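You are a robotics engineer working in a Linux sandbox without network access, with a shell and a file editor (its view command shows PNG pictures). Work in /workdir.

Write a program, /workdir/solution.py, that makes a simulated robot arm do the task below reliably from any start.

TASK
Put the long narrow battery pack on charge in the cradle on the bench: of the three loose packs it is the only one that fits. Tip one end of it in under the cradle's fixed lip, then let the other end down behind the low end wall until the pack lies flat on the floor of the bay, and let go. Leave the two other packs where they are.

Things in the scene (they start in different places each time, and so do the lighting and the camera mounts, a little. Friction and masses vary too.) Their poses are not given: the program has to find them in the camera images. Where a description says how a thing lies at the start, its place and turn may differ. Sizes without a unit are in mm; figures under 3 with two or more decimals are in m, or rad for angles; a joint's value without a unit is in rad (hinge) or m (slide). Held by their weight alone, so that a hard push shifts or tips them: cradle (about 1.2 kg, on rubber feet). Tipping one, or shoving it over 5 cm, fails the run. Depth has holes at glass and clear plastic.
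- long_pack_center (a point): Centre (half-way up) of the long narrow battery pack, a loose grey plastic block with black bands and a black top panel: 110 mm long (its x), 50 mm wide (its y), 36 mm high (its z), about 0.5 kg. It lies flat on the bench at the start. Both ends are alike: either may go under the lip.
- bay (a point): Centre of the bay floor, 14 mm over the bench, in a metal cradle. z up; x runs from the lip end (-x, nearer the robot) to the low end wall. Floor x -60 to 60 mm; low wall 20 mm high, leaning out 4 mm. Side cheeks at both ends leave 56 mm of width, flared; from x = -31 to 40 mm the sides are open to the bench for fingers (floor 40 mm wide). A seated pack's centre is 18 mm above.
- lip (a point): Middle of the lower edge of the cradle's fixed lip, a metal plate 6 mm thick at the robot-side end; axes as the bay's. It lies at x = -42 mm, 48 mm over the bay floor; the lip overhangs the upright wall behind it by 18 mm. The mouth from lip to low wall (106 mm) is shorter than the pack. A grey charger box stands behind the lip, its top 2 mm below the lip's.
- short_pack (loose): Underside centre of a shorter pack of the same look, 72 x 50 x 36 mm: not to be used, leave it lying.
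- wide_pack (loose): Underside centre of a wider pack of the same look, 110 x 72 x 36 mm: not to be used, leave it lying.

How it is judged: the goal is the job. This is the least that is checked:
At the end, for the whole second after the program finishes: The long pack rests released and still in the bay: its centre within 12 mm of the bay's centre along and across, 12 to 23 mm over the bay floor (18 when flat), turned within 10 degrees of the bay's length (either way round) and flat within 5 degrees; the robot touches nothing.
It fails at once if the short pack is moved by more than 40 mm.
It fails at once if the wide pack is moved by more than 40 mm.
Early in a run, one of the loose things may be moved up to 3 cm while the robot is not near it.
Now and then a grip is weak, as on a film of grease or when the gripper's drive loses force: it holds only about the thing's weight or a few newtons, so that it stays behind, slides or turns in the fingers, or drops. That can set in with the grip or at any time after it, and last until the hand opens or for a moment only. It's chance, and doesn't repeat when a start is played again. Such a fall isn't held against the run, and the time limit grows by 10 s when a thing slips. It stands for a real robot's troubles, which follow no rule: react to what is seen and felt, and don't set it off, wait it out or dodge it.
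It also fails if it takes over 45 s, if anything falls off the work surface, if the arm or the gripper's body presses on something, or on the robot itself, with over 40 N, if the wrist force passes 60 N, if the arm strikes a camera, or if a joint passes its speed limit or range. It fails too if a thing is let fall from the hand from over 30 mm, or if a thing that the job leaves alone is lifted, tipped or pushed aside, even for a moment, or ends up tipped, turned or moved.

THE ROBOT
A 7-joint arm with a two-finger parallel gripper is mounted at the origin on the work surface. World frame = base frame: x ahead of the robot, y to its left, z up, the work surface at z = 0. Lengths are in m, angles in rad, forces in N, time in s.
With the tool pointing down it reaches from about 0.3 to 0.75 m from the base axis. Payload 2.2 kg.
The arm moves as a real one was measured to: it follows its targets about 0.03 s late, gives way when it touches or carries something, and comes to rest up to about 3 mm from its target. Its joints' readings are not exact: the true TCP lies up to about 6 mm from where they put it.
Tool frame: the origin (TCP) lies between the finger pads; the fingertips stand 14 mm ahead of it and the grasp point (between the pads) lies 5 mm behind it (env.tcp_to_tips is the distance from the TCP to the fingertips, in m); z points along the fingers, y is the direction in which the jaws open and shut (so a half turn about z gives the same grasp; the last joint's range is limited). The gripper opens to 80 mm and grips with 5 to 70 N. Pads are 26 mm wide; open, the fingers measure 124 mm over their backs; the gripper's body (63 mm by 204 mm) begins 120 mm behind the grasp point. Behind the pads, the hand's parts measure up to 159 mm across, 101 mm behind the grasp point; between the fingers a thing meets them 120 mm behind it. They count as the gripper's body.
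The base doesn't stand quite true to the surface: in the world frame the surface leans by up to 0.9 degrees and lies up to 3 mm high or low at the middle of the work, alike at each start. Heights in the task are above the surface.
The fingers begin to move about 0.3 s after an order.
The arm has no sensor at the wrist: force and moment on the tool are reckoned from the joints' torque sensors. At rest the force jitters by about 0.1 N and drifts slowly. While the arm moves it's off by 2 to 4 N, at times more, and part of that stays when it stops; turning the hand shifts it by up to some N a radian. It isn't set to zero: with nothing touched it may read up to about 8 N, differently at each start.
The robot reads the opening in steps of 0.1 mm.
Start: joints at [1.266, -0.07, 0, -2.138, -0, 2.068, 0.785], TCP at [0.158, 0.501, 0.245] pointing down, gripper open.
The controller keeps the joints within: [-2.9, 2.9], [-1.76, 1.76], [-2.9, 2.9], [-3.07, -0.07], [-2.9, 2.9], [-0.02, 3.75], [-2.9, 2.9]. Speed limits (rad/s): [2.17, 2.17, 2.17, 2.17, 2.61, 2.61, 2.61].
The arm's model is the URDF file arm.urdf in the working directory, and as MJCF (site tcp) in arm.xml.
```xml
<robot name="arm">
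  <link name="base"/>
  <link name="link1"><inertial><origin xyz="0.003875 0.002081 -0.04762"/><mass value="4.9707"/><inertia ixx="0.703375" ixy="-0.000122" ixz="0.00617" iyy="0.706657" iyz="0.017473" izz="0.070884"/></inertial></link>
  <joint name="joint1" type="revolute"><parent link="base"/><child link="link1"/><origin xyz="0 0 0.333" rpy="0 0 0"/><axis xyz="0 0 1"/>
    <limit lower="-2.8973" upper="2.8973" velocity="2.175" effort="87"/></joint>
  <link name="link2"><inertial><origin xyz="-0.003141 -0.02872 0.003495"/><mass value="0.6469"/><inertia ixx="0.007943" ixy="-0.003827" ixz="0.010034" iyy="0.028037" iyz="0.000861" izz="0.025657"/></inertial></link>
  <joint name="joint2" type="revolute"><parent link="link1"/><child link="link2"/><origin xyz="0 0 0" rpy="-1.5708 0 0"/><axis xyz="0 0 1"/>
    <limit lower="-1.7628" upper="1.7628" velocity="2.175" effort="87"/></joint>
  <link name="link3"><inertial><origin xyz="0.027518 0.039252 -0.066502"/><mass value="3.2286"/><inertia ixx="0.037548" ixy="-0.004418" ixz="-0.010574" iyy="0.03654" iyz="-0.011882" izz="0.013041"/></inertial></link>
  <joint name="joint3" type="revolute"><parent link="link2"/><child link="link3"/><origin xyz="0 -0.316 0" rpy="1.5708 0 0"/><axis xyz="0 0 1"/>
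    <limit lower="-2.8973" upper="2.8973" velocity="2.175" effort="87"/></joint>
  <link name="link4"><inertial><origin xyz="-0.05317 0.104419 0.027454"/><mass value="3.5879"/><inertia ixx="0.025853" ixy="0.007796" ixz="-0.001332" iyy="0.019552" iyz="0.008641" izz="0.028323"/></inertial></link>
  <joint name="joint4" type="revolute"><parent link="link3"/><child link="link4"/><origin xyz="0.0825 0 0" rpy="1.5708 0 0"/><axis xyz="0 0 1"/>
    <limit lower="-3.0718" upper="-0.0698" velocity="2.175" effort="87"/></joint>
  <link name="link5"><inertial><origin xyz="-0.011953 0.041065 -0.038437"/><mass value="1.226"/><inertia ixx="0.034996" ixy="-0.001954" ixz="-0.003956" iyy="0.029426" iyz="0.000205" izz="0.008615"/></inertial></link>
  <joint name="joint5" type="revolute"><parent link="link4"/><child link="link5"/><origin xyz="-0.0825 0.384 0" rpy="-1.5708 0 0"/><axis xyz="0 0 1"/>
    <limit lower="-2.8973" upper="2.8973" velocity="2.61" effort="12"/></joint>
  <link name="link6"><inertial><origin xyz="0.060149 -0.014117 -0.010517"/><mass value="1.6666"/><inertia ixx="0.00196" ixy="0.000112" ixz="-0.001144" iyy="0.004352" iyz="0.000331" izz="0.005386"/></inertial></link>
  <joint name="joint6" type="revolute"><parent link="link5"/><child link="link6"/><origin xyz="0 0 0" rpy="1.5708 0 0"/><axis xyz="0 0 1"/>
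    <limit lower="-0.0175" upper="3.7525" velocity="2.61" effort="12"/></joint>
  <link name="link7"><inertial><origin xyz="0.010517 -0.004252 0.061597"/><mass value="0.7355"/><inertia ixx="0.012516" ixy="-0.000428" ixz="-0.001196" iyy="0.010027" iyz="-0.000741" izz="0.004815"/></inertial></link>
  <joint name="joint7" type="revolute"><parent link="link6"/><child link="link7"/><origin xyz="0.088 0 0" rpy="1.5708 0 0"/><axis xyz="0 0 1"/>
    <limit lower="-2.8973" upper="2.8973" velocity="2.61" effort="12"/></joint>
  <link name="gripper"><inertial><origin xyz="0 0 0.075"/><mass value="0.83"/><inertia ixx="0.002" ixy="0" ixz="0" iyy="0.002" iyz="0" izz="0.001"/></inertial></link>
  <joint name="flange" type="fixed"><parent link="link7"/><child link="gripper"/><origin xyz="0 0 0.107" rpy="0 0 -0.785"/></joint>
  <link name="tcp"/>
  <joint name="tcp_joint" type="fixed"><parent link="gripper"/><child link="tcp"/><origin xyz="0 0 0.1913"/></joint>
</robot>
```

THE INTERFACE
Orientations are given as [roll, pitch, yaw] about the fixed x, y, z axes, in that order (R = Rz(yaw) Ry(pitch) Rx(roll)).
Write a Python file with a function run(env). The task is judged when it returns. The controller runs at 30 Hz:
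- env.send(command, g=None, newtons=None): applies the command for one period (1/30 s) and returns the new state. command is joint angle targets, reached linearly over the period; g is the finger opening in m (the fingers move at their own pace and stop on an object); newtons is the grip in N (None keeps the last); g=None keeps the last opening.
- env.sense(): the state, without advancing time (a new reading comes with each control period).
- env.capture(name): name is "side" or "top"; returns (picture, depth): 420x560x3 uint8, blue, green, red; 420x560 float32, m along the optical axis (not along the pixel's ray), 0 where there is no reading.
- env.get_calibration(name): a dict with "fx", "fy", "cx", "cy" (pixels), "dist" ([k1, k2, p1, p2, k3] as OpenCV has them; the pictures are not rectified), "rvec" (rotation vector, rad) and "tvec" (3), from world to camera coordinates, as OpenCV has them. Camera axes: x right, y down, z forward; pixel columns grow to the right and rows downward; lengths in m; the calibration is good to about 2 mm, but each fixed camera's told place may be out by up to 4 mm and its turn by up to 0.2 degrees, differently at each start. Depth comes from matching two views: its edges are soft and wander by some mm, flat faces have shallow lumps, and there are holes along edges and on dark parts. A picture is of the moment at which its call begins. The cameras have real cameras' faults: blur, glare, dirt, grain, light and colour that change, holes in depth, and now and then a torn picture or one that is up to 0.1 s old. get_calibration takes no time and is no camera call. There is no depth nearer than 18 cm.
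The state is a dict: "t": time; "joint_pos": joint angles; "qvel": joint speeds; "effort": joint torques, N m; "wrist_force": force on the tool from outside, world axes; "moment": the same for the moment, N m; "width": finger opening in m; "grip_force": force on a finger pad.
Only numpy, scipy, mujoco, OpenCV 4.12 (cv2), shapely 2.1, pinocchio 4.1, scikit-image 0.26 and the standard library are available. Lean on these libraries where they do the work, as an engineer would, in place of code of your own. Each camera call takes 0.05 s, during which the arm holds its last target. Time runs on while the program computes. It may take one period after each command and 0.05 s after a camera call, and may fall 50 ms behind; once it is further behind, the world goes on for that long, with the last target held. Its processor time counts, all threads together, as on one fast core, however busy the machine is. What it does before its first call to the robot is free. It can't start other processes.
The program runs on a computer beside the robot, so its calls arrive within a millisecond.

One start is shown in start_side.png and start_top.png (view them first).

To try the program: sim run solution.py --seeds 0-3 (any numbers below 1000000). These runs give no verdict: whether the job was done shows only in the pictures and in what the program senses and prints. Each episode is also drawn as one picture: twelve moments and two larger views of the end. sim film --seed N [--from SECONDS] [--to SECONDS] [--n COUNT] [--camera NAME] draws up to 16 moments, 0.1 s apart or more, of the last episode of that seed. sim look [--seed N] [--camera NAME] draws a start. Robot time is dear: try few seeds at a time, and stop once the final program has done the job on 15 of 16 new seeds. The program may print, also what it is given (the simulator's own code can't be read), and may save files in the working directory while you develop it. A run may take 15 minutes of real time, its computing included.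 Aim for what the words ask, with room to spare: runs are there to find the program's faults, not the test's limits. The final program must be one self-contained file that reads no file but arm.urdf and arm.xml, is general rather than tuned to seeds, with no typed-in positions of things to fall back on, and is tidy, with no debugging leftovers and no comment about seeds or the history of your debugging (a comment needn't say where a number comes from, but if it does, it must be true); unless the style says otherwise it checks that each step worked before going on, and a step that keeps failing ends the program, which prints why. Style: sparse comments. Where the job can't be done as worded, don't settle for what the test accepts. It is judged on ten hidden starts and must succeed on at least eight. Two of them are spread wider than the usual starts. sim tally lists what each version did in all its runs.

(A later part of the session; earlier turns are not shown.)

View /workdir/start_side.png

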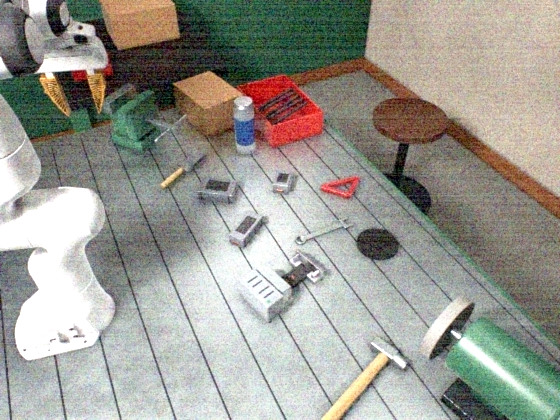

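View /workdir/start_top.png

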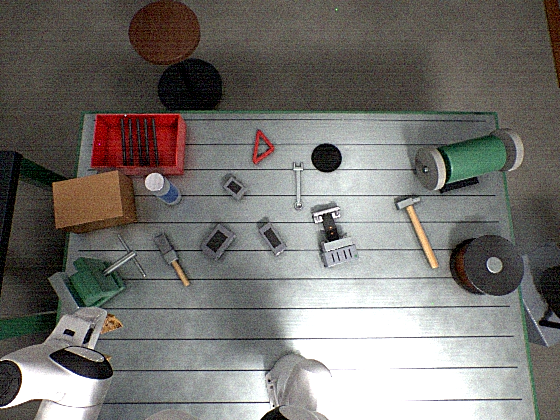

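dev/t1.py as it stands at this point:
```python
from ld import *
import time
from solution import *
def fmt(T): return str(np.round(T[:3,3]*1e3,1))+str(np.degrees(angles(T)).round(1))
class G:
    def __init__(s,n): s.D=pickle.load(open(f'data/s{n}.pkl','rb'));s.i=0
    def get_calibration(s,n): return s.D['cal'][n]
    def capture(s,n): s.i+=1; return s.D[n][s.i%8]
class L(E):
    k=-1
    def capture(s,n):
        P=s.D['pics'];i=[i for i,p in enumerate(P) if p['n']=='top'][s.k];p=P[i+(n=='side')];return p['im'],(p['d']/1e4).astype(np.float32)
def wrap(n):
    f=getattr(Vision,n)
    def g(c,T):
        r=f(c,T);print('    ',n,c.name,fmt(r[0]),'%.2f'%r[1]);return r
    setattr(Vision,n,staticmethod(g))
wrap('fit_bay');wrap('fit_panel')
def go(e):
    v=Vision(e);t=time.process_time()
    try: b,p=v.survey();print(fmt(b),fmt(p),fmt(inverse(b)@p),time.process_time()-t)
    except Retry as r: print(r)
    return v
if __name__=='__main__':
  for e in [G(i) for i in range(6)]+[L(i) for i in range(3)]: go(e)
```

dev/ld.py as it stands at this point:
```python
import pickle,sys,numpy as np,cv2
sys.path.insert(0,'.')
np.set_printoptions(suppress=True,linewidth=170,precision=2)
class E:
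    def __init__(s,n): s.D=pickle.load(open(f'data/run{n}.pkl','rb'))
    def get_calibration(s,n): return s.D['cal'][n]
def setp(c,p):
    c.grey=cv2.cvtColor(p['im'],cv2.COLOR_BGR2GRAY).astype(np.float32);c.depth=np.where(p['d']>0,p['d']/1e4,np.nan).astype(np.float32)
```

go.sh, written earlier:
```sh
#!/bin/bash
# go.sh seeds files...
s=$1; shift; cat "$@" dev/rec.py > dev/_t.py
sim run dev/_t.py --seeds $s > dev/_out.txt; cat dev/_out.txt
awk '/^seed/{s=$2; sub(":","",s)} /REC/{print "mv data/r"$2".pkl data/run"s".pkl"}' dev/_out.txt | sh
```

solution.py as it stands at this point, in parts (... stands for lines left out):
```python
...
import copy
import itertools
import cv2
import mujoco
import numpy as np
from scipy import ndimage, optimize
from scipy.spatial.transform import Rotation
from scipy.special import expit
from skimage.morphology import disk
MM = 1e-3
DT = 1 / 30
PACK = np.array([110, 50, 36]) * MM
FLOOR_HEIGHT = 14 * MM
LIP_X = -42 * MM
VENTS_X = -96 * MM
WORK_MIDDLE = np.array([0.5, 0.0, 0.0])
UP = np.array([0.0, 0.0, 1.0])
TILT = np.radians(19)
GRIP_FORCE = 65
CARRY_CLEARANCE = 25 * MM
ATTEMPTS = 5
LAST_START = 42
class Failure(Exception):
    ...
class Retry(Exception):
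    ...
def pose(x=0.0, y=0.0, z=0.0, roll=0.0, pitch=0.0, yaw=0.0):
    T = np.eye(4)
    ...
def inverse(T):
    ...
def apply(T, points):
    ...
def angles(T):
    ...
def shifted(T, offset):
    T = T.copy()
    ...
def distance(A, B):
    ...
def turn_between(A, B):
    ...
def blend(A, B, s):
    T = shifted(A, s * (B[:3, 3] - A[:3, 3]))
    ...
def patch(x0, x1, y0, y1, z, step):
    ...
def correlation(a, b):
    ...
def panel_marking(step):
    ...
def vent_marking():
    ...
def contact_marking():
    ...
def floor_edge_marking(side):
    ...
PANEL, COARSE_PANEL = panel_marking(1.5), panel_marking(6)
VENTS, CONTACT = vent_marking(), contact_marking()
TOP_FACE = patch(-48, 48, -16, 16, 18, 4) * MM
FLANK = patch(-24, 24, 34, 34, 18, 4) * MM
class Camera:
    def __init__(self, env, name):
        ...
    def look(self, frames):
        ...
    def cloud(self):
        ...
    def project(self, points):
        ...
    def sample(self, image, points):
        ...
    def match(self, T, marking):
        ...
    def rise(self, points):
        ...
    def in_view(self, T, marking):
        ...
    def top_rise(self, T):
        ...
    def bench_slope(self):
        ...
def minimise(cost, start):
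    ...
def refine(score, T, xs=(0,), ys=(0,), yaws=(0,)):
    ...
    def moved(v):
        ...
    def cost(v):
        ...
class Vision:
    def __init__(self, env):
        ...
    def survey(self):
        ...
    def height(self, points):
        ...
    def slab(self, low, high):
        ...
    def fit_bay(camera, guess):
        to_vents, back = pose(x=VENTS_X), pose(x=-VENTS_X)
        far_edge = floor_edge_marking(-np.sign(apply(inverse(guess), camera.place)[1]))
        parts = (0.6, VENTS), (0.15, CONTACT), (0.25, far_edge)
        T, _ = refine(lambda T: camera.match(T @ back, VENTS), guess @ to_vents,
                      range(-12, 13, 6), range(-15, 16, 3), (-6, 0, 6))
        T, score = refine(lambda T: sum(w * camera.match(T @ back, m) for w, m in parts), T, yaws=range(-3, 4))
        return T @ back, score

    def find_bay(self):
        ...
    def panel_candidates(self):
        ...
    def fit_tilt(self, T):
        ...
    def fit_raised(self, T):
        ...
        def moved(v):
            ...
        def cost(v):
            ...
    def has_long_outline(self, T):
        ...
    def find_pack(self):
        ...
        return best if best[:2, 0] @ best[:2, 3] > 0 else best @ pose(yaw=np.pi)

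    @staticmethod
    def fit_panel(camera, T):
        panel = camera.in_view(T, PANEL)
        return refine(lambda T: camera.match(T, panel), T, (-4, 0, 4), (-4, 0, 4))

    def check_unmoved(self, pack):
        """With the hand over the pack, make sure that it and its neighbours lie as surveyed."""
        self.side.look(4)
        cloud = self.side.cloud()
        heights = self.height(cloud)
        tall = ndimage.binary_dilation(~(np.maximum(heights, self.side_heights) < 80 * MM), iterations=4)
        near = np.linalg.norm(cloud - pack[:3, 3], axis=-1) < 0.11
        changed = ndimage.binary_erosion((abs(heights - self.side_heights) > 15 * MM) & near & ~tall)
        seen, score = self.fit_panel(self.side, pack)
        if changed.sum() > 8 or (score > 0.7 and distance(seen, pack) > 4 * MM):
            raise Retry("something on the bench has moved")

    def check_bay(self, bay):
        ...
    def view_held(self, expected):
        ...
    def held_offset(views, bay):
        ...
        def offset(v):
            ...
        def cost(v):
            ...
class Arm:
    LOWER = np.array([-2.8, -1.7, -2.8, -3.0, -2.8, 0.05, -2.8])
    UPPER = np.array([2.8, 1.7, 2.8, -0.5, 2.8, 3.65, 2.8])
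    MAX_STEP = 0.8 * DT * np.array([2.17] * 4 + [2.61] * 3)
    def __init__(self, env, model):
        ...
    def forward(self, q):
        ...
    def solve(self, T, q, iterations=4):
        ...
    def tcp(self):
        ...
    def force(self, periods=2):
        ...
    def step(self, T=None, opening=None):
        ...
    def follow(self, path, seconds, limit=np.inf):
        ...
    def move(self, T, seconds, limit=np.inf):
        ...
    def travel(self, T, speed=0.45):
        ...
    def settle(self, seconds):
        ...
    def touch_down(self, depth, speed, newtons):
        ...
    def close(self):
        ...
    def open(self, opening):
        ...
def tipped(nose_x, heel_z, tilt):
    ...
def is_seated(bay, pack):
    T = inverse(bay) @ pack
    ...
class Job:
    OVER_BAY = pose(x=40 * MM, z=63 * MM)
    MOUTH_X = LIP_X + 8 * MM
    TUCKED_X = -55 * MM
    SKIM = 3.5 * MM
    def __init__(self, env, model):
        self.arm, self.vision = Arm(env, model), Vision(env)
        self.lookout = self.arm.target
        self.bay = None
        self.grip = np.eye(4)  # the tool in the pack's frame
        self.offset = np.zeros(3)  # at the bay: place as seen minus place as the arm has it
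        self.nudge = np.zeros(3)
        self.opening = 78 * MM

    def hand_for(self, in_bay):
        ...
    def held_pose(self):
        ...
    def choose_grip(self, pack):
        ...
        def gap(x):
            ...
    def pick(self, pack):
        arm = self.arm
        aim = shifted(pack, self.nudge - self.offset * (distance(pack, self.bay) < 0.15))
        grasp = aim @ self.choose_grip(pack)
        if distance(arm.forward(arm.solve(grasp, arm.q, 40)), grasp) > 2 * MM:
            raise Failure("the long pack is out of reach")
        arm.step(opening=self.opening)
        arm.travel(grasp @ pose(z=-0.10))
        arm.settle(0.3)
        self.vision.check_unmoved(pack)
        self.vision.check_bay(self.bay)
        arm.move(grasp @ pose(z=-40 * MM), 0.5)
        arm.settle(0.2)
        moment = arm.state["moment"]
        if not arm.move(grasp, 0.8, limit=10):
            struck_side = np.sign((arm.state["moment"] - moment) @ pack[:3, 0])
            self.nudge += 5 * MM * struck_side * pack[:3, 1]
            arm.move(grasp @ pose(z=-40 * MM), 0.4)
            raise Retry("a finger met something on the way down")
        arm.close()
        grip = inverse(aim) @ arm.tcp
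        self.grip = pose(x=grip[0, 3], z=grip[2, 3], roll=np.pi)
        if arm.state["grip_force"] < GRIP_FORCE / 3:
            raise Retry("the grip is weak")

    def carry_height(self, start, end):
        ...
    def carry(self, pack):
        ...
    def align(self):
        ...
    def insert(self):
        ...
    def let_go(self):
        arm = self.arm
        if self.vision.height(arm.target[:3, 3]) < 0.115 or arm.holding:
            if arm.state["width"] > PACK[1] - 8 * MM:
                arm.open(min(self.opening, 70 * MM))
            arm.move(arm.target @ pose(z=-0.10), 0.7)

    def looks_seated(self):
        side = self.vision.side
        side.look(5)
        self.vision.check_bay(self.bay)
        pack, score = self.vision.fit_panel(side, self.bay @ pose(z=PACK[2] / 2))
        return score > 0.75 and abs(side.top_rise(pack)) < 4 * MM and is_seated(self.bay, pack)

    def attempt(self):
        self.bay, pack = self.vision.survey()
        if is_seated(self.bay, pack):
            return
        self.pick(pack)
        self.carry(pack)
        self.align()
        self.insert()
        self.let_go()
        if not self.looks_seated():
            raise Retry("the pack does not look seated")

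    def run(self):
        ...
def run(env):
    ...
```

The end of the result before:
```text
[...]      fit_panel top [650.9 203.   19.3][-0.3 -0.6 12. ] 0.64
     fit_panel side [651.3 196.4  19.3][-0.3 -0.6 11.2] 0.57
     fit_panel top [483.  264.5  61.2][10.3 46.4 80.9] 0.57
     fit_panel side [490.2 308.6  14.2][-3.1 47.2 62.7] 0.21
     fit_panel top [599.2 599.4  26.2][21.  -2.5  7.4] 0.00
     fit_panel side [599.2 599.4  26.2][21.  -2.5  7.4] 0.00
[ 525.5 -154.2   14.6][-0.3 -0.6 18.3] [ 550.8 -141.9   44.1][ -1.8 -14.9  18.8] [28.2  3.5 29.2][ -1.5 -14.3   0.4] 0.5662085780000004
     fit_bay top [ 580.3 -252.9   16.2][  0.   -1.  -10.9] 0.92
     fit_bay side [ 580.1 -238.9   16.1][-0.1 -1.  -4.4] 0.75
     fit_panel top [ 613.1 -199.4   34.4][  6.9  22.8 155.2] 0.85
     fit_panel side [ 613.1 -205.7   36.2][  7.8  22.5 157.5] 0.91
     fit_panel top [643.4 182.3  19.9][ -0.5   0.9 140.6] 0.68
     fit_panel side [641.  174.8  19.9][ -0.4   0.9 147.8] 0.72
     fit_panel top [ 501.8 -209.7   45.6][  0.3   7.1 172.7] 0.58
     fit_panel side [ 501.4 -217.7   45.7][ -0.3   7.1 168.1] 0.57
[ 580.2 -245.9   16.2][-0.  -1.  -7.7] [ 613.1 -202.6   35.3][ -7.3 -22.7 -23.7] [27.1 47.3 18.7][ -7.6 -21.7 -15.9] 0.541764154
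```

```bash
cd /workdir; rm dev/mk.py; cat > dev/ed.py <<'E'
def ed(*pairs,f='solution.py'):
    s=open(f).read()
    for a,b in zip(pairs[::2],pairs[1::2]):
        assert s.count(a)==1,(s.count(a),a)
        s=s.replace(a,b)
    open(f,'w').write(s)
E
PYTHONPATH=dev python - <<'E'
from ed import ed
ed("""        parts = (0.6, VENTS), (0.15, CONTACT), (0.25, far_edge)
        T, _ = refine(lambda T: camera.match(T @ back, VENTS), guess @ to_vents,
                      range(-12, 13, 6), range(-15, 16, 3), (-6, 0, 6))
        T, score = refine(""","""        T, score = refine(lambda T: camera.match(T @ back, VENTS), guess @ to_vents,
                          range(-12, 13, 6), range(-18, 19, 3), (-6, 0, 6))
        parts = [(0.6, VENTS)]
        for weight, marking in (0.15, CONTACT), (0.25, far_edge):
            if len(camera.in_view(T @ back, marking)[0]) > 0.8 * len(marking[0]):
                parts.append((weight, marking))
        T, _ = refine(""",
"""        self.vision.check_bay(self.bay)
        arm.move(grasp""","""        self.vision.check_bay(self.bay)
        arm.open(self.opening)
        arm.move(grasp""",
"""        arm.close()
""","""        self.nudge = np.zeros(3)
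        arm.close()
""")
E
cat >> dev/rec.py <<'E'
import sys as _sys
np.set_printoptions(suppress=True,precision=2,linewidth=200)
def _hook(cls,name,show):
    f=getattr(cls,name)
    def g(self,*a,**k):
        L={}
        def tr(fr,ev,arg):
            if fr.f_code is f.__code__: L['f']=fr; _sys.setprofile(None)
        _sys.setprofile(tr)
        try: L['r']=f(self,*a,**k); return L['r']
        finally:
            try: print('  #',name,show(self,dict(L['f'].f_locals),L.get('r')))
            except Exception as e: print('  #',name,'cut short',repr(e))
    setattr(cls,name,g)
_inbay=lambda s:fmt(inverse(s.bay)@shifted(s.held_pose(),s.offset))
_hook(Vision,'survey',lambda s,l,r:'bay '+fmt(r[0])+' pack '+fmt(r[1])+' rel '+fmt(inverse(r[0])@r[1]))
_hook(Vision,'check_unmoved',lambda s,l,r:'changed %d sc %.2f d %.1f'%(l['changed'].sum(),l['score'],distance(l['seen'],l['pack'])/MM))
_hook(Job,'pick',lambda s,l,r:'t %.1f open %.0f grip %s F %.0f w %.1f'%(s.arm.state['t'],s.opening/MM,s.grip[:3,3]/MM,s.arm.state['grip_force'],s.arm.state['width']/MM))
_hook(Job,'align',lambda s,l,r:'t %.1f off %s sc %.2f sag %.1f touched %d early %.1f F %.0f'%(s.arm.state['t'],s.bay[:3,:2].T@l['offset']/MM,l['score'],l['sag']/MM,l['touched'],l['early']/MM,s.arm.state['grip_force']))
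_hook(Job,'insert',lambda s,l,r:'t %.1f '%s.arm.state['t']+_inbay(s)+' F %.0f'%s.arm.state['grip_force'])
_hook(Job,'looks_seated',lambda s,l,r:'%s sc %.2f rise %.1f %s cradle shift %.1f'%(r,l['score'],l['side'].top_rise(l['pack'])/MM,fmt(inverse(s.bay)@l['pack']),distance(refine(lambda T:l['side'].match(T,VENTS),s.bay)[0]@pose(x=VENTS_X),s.bay@pose(x=VENTS_X))/MM))
E
dev/go.sh 0-3 solution.py
```

```text
seed 0: ran (21.07 s, 0.8 s of it while the program computed)
  peaks (forces smoothed over 0.04 s; joint_speed as a share of its limit): {'wrist_N': 12.08, 'joint_speed': 0.84}
  printed:
      # survey bay [ 539.2 -287.9   15. ][  0.2  -0.6 -25.4] pack [440.7 208.3  16.9][-0.6  0.1 90.9] rel [-301.7  406.1    4. ][  0.    0.  116.3]
      # check_unmoved changed 0 sc 0.97 d 0.3
      # pick t 5.2 open 78 grip [-0.    0.    5.03] F 65 w 47.5
      # align t 12.1 off [0.02 1.1 ] sc 0.94 sag 2.6 touched 1 early 0.4 F 65
      # insert t 15.1 [-0.3  0.5 18.8][ 0.2 -0.1  0.1] F 65
      # looks_seated False sc 0.67 rise 0.3 [-3.   2.2 18. ][0.  0.  0.6] cradle shift 0.8
    16.4 s: the pack does not look seated
      # survey bay [ 539.5 -287.6   15. ][  0.2  -0.6 -25.2] pack [ 537.6 -287.4   32.8][ -4.1   0.2 -25.4] rel [-1.6 -0.5 17.8][-4.3  0.8 -0.2]
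    The long pack is seated in the cradle.
    REC 03177901
seed 1: ran (17.22 s, 0.42 s of it while the program computed)
  peaks (forces smoothed over 0.04 s; joint_speed as a share of its limit): {'wrist_N': 7.21, 'joint_speed': 0.61}
  printed:
      # survey bay [ 525.8 -156.3   14.7][-0.3 -0.6 17.1] pack [470.6 170.8  17.3][-0.3 -0.6 17.3] rel [ 43.4 328.8   4. ][-0.   0.   0.2]
      # check_unmoved changed 0 sc 0.82 d 1.7
      # pick t 5.3 open 78 grip [-0.75  0.    5.05] F 65 w 47.5
      # align t 11.2 off [-0.01  2.63] sc 0.71 sag -0.3 touched 1 early -0.3 F 65
      # insert t 14.3 [-1.7 -0.2 19.1][ 0.   0.1 -0.1] F 65
      # looks_seated True sc 0.89 rise -1.0 [ 0.6 -0.4 18. ][ 0.   0.  -0.2] cradle shift 0.4
    The long pack is seated in the cradle.
    REC 06419611
seed 2: ran (21.83 s, 0.93 s of it while the program computed)
  peaks (forces smoothed over 0.04 s; joint_speed as a share of its limit): {'wrist_N': 7.17, 'joint_speed': 0.5}
  printed:
      # survey bay [ 583.6 -201.7   16.1][  0.2  -1.  -21.9] pack [386.4 377.2  14.9][-0.8 -0.6 41.6] rel [-398.5  463.9    4. ][ 0.   0.  63.4]
      # check_unmoved changed 0 sc 0.93 d 0.1
      # pick t 2.4 open 78 grip [0. 0. 0.] F 0 w 78.0
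    2.4 s: the cradle has moved
      # survey bay [ 593.  -174.5   16.1][  0.2  -1.  -21.9] pack [386.4 377.2  14.9][-0.8 -0.6 41.5] rel [-397.5  434.9    4. ][ 0.   0.  63.4]
      # check_unmoved changed 0 sc 0.94 d 0.1
      # pick t 8.6 open 78 grip [-0.72  0.    5.06] F 65 w 47.5
      # align t 15.7 off [-2.41  5.12] sc 0.92 sag 3.3 touched 1 early 0.0 F 65
      # insert t 18.9 [ 0.1  0.4 17.8][ 0.  -0.1 -0.1] F 65
      # looks_seated True sc 0.80 rise 1.2 [-1.4  2.3 18. ][0.  0.  0.3] cradle shift 0.7
    The long pack is seated in the cradle.
    REC 02084587
seed 3: ran (17.68 s, 0.52 s of it while the program computed)
  peaks (forces smoothed over 0.04 s; joint_speed as a share of its limit): {'wrist_N': 8.3, 'joint_speed': 0.61}
  printed:
      # survey bay [ 516.2 -146.6   15.2][-0.4 -0.8  0.6] pack [692.5 141.2  19.9][-0.4 -0.8  1.7] rel [179.3 286.    4. ][0.  0.  1.1]
      # check_unmoved changed 0 sc 0.91 d 1.1
      # pick t 5.9 open 78 grip [-0.64  0.    5.01] F 65 w 47.5
      # align t 11.8 off [ 0.18 -0.58] sc 0.90 sag 0.2 touched 1 early -0.0 F 65
      # insert t 14.8 [-0.6 -0.3 18.8][ 0. -0. -0.] F 65
      # looks_seated True sc 0.83 rise 2.5 [ 0.4 -0.3 18. ][ 0.   0.  -0.6] cradle shift 0.9
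    The long pack is seated in the cradle.
    REC 04431673
seed 0 drawn, picture: /workdir/pics/film_16_0.png
seed 1 drawn, picture: /workdir/pics/film_16_1.png
seed 2 drawn, picture: /workdir/pics/film_16_2.png
seed 3 drawn, picture: /workdir/pics/film_16_3.png
4 run
```

```bash
cd /workdir; cat > dev/ends.py <<'E'
from t1 import *
import io,contextlib
tiles=[]
for s in sys.argv[1:]:
    e=L(s);e.k=0
    with contextlib.redirect_stdout(io.StringIO()): v=Vision(e);b,_=v.survey()
    vv,u=v.side.project(apply(b,np.array([[-.015,0,.02]])))
    p=[p for p in e.D['pics'] if p['n']=='side'][-1]
    t=cv2.getRectSubPix(p['im'],(100,84),(u[0],vv[0])).astype(float);t=(t/np.percentile(t,99)).clip(0,1)**.7*255
    t=cv2.resize(t.astype(np.uint8),None,fx=3,fy=3,interpolation=cv2.INTER_CUBIC);cv2.putText(t,s,(4,18),0,.6,(0,0,255),2);tiles.append(t)
while len(tiles)%4: tiles.append(tiles[0]*0)
cv2.imwrite('pics/ends.png',np.vstack([np.hstack(tiles[i:i+4]) for i in range(0,len(tiles),4)]))
E
python dev/ends.py 0 1 2 3
cat > dev/lg.py <<'E'
from ld import *
from solution import *
e=E(sys.argv[1]);D=e.D;e.sense=lambda:D['log'][0][1];a=Arm(e,mujoco.MjModel.from_xml_path('arm.xml'))
V=np.array([s['qvel'] for q,s in D['log']]);print(abs(V).max(0),[round(D['log'][i][1]['t'],1) for i in abs(V).argmax(0)])
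for q,s in D['log'][::int(sys.argv[4])]:
    if float(sys.argv[2])<s['t']<float(sys.argv[3]):
        T=a.forward(s['joint_pos']);print('%.2f'%s['t'],(T[:3,3]*1e3).round(1),((a.forward(q)-T)[:3,3]*1e3).round(1),s['wrist_force'].round(1),s['moment'],'%.1f %.0f'%(s['width']*1e3,s['grip_force']))
E
python dev/lg.py 0 3 16 4
```

View /workdir/pics/ends.png

```text
[1.84 1.8  0.08 1.8  0.2  1.21 1.67] [18.0, 18.6, 18.7, 18.6, 13.9, 9.8, 1.5]
3.06 [438.1 207.5 115.9] [ 0.9  1.3 -7.7] [ 1.4  2.4 -1.9] [ 0.39 -0.43 -0.14] 78.0 0
3.19 [437.8 207.4  92.2] [ 1.6  1.5 -5.7] [-1.9  1.1 -2.1] [ 0.21  0.23 -0.04] 78.0 0
3.33 [438.8 207.6  67.6] [ 0.8  1.2 -0.1] [-2.2  1.8 -4.2] [ 0.28  0.28 -0.07] 78.0 0
3.46 [439.8 208.1  58.7] [-0.1  0.8  3.3] [-3.5  2.2 -3.6] [ 0.32  0.53 -0.05] 78.0 0
3.59 [441.1 208.8  61.8] [-1.6  0.   1. ] [-2.8  3.1 -3.2] [ 0.47  0.31 -0.09] 78.0 0
3.73 [439.8 208.2  62. ] [-0.4  0.5 -1. ] [-2.6  1.8 -4.4] [ 0.25  0.22 -0.05] 78.0 0
3.86 [438.7 207.7  58. ] [ 0.8  1.  -3. ] [-2.8  0.6 -1.9] [ 0.07  0.36 -0.01] 78.0 0
3.99 [438.9 207.9  48.5] [ 0.7  0.8 -2.4] [-3.1  2.7 -1.4] [ 0.41  0.5  -0.07] 78.0 0
4.12 [439.  208.   38.3] [ 0.7  0.8 -1.6] [-1.1  1.2 -2.6] [ 0.19  0.06 -0.05] 78.0 0
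4.26 [439.2 208.   29.8] [ 0.7  0.8 -1.3] [ 0.3  1.  -2.9] [ 0.16 -0.15 -0.06] 78.0 0
4.39 [439.1 208.   23.4] [ 0.8  0.8 -0. ] [-2.8  1.4 -5. ] [ 0.18  0.3  -0.03] 78.0 0
4.53 [439.3 208.   21.7] [0.6 0.7 1. ] [-2.1  1.4 -3. ] [ 0.17  0.21 -0.05] 78.0 0
4.66 [439.8 208.3  22. ] [0.1 0.5 0.6] [-2.5  1.5 -3.1] [ 0.21  0.29 -0.02] 78.0 0
4.79 [439.8 208.3  22. ] [0.1 0.4 0.6] [-2.5  1.3 -3.2] [ 0.21  0.3  -0.03] 76.9 0
4.92 [439.8 208.3  22. ] [0.1 0.5 0.6] [-2.5  1.3 -3.3] [ 0.22  0.27 -0.03] 65.5 0
5.06 [439.8 208.3  22. ] [0.1 0.4 0.6] [-2.4  1.4 -3.4] [ 0.18  0.27 -0.03] 52.3 0
5.19 [439.8 208.3  21.9] [0.2 0.5 0.7] [-2.7  1.4 -3.9] [ 0.24  0.38 -0.02] 47.5 65
5.33 [439.8 208.3  22. ] [0.1 0.4 3.4] [-2.9  1.3 -7.8] [ 0.16  0.38 -0.02] 47.5 65
5.46 [439.9 208.3  27. ] [-0.   0.4  9.1] [-2.6  0.8 -9.5] [ 0.12  0.32 -0.02] 47.5 65
5.59 [440.7 208.4  45.3] [-0.9  0.2  7.3] [-3.1  1.9 -7.8] [ 0.26  0.35 -0.03] 47.5 65
5.72 [440.  207.9  65.5] [-0.3  0.7  6.3] [ 0.4  1.  -6.6] [ 0.14 -0.15 -0.06] 47.5 65
5.86 [440.  207.8  84.1] [-0.3  0.8  6.9] [-0.4  2.6 -7.8] [ 0.4  -0.06 -0.11] 47.5 65
5.99 [440.  207.7 102.1] [-0.5  0.9  5.4] [-1.6  3.3 -6.8] [ 0.5   0.19 -0.11] 47.5 65
6.12 [439.6 207.4 114.9] [-0.1  1.1  3.4] [-1.7  2.4 -8.4] [ 0.36  0.08 -0.09] 47.5 65
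6.41 [438.9 207.  118.6] [0.6 1.5 2.4] [-0.4  1.9 -8.1] [ 0.27 -0.06 -0.07] 47.5 65
6.54 [438.9 207.  118.6] [0.7 1.3 2.4] [-0.5  2.  -7.8] [ 0.3  -0.06 -0.08] 47.5 65
6.67 [439.2 206.4 118.6] [0.9 0.  2.5] [-1.4  3.5 -7.5] [ 0.56  0.1  -0.09] 47.5 65
6.81 [441.  201.7 118.3] [ 0.7 -1.5  2.9] [-3.2  3.5 -7.9] [ 0.6   0.42 -0.07] 47.5 65
6.94 [444.2 190.  117.8] [ 1.1 -3.5  3.6] [-2.   3.2 -6.9] [ 0.51  0.26 -0.04] 47.5 65
7.08 [449.6 168.5 118.5] [ 1.9 -5.6  3. ] [-0.6  4.7 -6.2] [ 0.78  0.05 -0.1 ] 47.5 65
7.21 [458.  135.2 118.8] [ 2.7 -7.4  2.8] [ 0.3  4.3 -8.4] [ 0.66 -0.23 -0.11] 47.5 65
7.34 [469.2  89.5 118.9] [ 3.9 -9.   2.8] [ 2.3  3.  -7.4] [ 0.47 -0.4  -0.08] 47.5 65
7.47 [482.4  32.4 120.2] [ 6.  -9.9  1.7] [ 4.6  2.4 -6.6] [ 0.33 -0.79 -0.18] 47.5 65
7.61 [499.3 -32.8 119.8] [  6.4 -10.8   2.2] [ 4.8  0.9 -6.8] [ 0.11 -0.77 -0.18] 47.5 65
7.74 [ 517.1 -102.7  119.3] [  6.9 -10.3   2.9] [ 7.7 -1.4 -6.4] [-0.28 -1.27 -0.34] 47.5 65
7.88 [ 534.7 -171.8  119.5] [ 7.1 -8.8  2.9] [ 8.1 -5.3 -6.4] [-0.93 -1.29 -0.42] 47.5 65
8.01 [ 550.8 -233.2  119.1] [ 6.5 -6.1  3.5] [ 8.5 -7.7 -7. ] [-1.27 -1.34 -0.5 ] 47.5 65
8.14 [ 563.7 -280.1  118.6] [ 4.9 -2.1  4.1] [  8.  -10.   -6.7] [-1.63 -1.26 -0.55] 47.5 65
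8.28 [ 571.6 -305.6  118.6] [2.4 3.  4.2] [  8.  -12.2  -6. ] [-1.98 -1.22 -0.62] 47.5 65
8.41 [ 573.8 -305.7  118. ] [0.5 2.2 1.4] [  6.8 -10.   -5.1] [-1.64 -1.09 -0.57] 47.5 65
8.54 [ 572.8 -300.8  110.1] [ 1.5 -2.8 -2.4] [ 8.2 -7.4 -5.3] [-1.22 -1.27 -0.58] 47.5 65
8.68 [ 572.5 -302.5   93.5] [ 1.9 -1.1  1. ] [  7.8 -10.4  -7.1] [-1.69 -1.23 -0.63] 47.5 65
8.81 [ 573.1 -303.    81.4] [ 1.3 -0.6  4.9] [ 8.2 -9.5 -8.5] [-1.58 -1.25 -0.61] 47.5 65
8.94 [ 573.7 -303.4   81.5] [ 1.  -0.6  5.1] [ 7.  -9.7 -7. ] [-1.58 -1.04 -0.59] 47.5 65
9.07 [ 574.7 -304.3   84.4] [ 0.3 -1.   2.9] [  6.4 -11.3  -6.5] [-1.92 -0.94 -0.62] 47.5 65
9.46 [ 574.  -304.6   83.4] [ 0.9 -1.   3.2] [  6.9 -10.6  -6.1] [-1.76 -1.06 -0.61] 47.5 65
9.59 [ 576.4 -306.2   83.3] [-2.1  0.9  2.9] [  7.9 -10.6  -5.8] [-1.63 -1.04 -0.61] 47.5 65
9.72 [ 576.  -306.4   83.2] [-2.8  1.7  2.3] [  9.1 -11.9  -6.2] [-1.78 -1.11 -0.81] 47.5 65
9.86 [ 572.8 -304.2   82.7] [-0.9  0.3  2. ] [ 7.8 -9.4 -4. ] [-1.14 -0.76 -0.77] 47.5 65
9.99 [ 570.6 -303.5   81.1] [0.3 0.3 3.1] [  6.5 -11.3  -4.2] [-1.32 -0.26 -0.98] 47.5 65
10.12 [ 568.4 -302.9   79. ] [1.9 0.  4.8] [ 8.3 -7.4 -3.5] [-0.59 -0.46 -0.75] 47.5 65
10.26 [ 568.2 -302.    78.8] [ 2.4 -1.   5.6] [ 8.2 -9.7 -4.3] [-0.91 -0.31 -0.94] 47.5 65
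10.39 [ 570.2 -303.    82. ] [ 0.6 -0.   3.5] [ 7.9 -9.6 -3.6] [-0.92 -0.28 -0.89] 47.5 65
10.78 [ 569.  -302.3   81.3] [ 1.  -0.3  2.8] [ 7.8 -9.2 -2.9] [-0.86 -0.33 -0.87] 47.5 65
10.91 [ 566.7 -301.2   78.7] [ 1.1 -0.7  1.3] [ 8.4 -8.9 -3.2] [-0.8  -0.34 -0.84] 47.5 65
11.04 [ 563.4 -300.    72.8] [ 1.6 -0.9  1.8] [  7.9 -10.   -4.3] [-0.97 -0.25 -0.94] 47.5 65
11.18 [ 560.7 -299.2   67.1] [ 1.7 -0.9  2.9] [  6.6 -10.5  -5.3] [-1.03  0.   -0.96] 47.5 65
11.31 [ 559.2 -298.9   64.6] [ 2.1 -0.9  3.4] [  5.8 -10.2  -5.7] [-0.99  0.18 -0.92] 47.5 65
11.44 [ 559.1 -298.9   64.1] [ 2.3 -0.9  2. ] [  6.  -10.3  -5.2] [-1.01  0.14 -0.93] 47.5 65
11.57 [ 558.8 -298.9   61.6] [ 2.6 -0.9  2.5] [ 7.3 -9.4 -4.9] [-0.88 -0.08 -0.89] 47.5 65
11.71 [ 558.7 -299.    59.2] [ 2.7 -0.7  2.8] [ 7.8 -9.6 -4.1] [-0.9  -0.23 -0.9 ] 47.5 65
11.84 [ 558.6 -299.    57.5] [ 2.8 -0.8  2.5] [  8.2 -10.2  -4.4] [-0.97 -0.29 -0.94] 47.5 65
11.97 [ 558.6 -298.9   55.5] [ 2.9 -0.9  2.5] [ 9.  -9.9 -4.1] [-0.94 -0.4  -0.92] 47.5 65
12.11 [ 559.  -299.1   55.2] [ 2.4 -0.7  1.4] [ 8.2 -9.8 -1.7] [-0.95 -0.28 -0.95] 47.5 65
12.24 [ 559.1 -299.2   55.4] [ 1.5 -0.4  3.8] [ 8.  -9.7 -3.2] [-0.93 -0.18 -0.94] 47.5 65
12.38 [ 559.5 -299.3   57.4] [0.2 0.1 4.9] [ 7.4 -9.3 -3.6] [-0.86 -0.24 -0.87] 47.5 65
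12.51 [ 558.7 -298.8   59.8] [ 0.8 -0.4  3.1] [ 9.  -9.2 -4. ] [-0.87 -0.4  -0.9 ] 47.5 65
12.64 [ 557.7 -298.2   59. ] [ 1.5 -0.9  3. ] [ 8.5 -9.1 -4.2] [-0.82 -0.3  -0.87] 47.5 65
12.78 [ 557.6 -298.3   58.9] [ 1.6 -0.9  3.1] [ 9.  -8.4 -4.4] [-0.73 -0.42 -0.81] 47.5 65
12.91 [ 556.9 -298.    58.3] [ 0.3 -0.2  3.6] [ 9.1 -9.6 -3.9] [-0.88 -0.43 -0.88] 47.5 65
13.04 [ 554.  -296.7   57.3] [-0.1  0.   4.6] [  9.6 -10.4  -4.1] [-1.03 -0.49 -0.98] 47.5 65
13.18 [ 549.9 -294.7   57.9] [ 0.1 -0.1  4. ] [ 8.2 -9.4 -3.6] [-0.86 -0.33 -0.88] 47.5 65
13.31 [ 545.7 -292.8   57.9] [ 0.3 -0.1  3.9] [  7.1 -11.4  -4.5] [-1.2  -0.06 -1.04] 47.5 65
13.44 [ 542.  -291.3   57.6] [ 0.7 -0.1  4.1] [ 5.3 -8.9 -4.2] [-0.81  0.16 -0.83] 47.5 65
13.57 [ 539.5 -290.2   57.7] [ 1.2 -0.2  3.9] [ 6.4 -9.6 -4. ] [-0.87 -0.03 -0.89] 47.5 65
13.71 [ 538.8 -289.9   57.8] [ 1.7 -0.4  3.7] [  7.1 -10.5  -4.2] [-1.05 -0.1  -0.96] 47.5 65
13.84 [ 537.9 -288.7   57. ] [ 2.7 -1.7  3.6] [  6.6 -10.2  -4.1] [-1.   -0.13 -0.92] 47.5 65
13.97 [ 537.8 -287.7   56.5] [ 2.9 -2.7  2.4] [ 5.2 -8.8 -2.6] [-0.85 -0.11 -0.77] 47.5 65
14.11 [ 538.  -288.4   54.3] [ 2.8 -2.   2.3] [ 6.8 -9.2 -4. ] [-1.03 -0.37 -0.79] 47.5 65
14.24 [ 538.  -288.2   51.3] [ 2.9 -2.1  2.8] [ 6.7 -9.9 -4.2] [-1.23 -0.5  -0.77] 47.5 65
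14.38 [ 538.2 -287.9   48.9] [ 2.5 -2.3  2.4] [  7.7 -10.1  -5.1] [-1.38 -0.79 -0.76] 47.5 65
14.51 [ 538.2 -288.    46.2] [ 2.2 -2.   2.5] [  7.8 -10.5  -4.9] [-1.57 -0.96 -0.74] 47.5 65
14.64 [ 538.2 -288.2   43.8] [ 1.9 -1.6  2.8] [  8.  -10.9  -7.8] [-1.74 -1.03 -0.71] 47.5 65
14.78 [ 538.4 -288.5   42.3] [ 1.5 -1.2  2.9] [ 8.4 -9.3 -7.6] [-1.53 -1.17 -0.62] 47.5 65
14.91 [ 538.9 -288.8   41.9] [ 0.9 -0.8  2.8] [  8.5 -10.4  -7.2] [-1.73 -1.28 -0.67] 47.5 65
15.04 [ 538.7 -288.7   41.4] [ 1.2 -0.9  1.3] [  7.9 -10.3  -6.5] [-1.69 -1.22 -0.66] 47.5 65
15.18 [ 538.5 -288.6   39.4] [ 1.4 -1.1  1.1] [  7.  -10.9  -5. ] [-1.85 -1.09 -0.61] 47.5 65
15.31 [ 538.8 -288.8   39.3] [ 1.1 -0.9  1.2] [  6.9 -10.5  -2.6] [-1.71 -0.99 -0.65] 47.5 65
15.44 [ 538.8 -288.8   39.3] [ 1.1 -0.9  1.2] [  6.6 -10.6  -2.9] [-1.74 -0.92 -0.64] 47.5 65
15.57 [ 539.3 -289.1   39.6] [ 0.6 -0.6  0.9] [  7.6 -11.6  -2. ] [-1.91 -1.18 -0.67] 56.9 0
15.71 [ 539.5 -289.2   39.8] [ 0.4 -0.5  0.7] [  8.6 -10.6  -2.3] [-1.78 -1.31 -0.7 ] 68.3 0
15.84 [ 540.4 -289.7   42.1] [-0.6  0.1  7.1] [  6.6 -10.7  -4.2] [-1.76 -0.97 -0.63] 69.8 0
15.97 [ 541.2 -290.    61.2] [-1.8  0.5  9.3] [ 8.3 -8.4 -5. ] [-1.44 -1.23 -0.59] 70.0 0
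```

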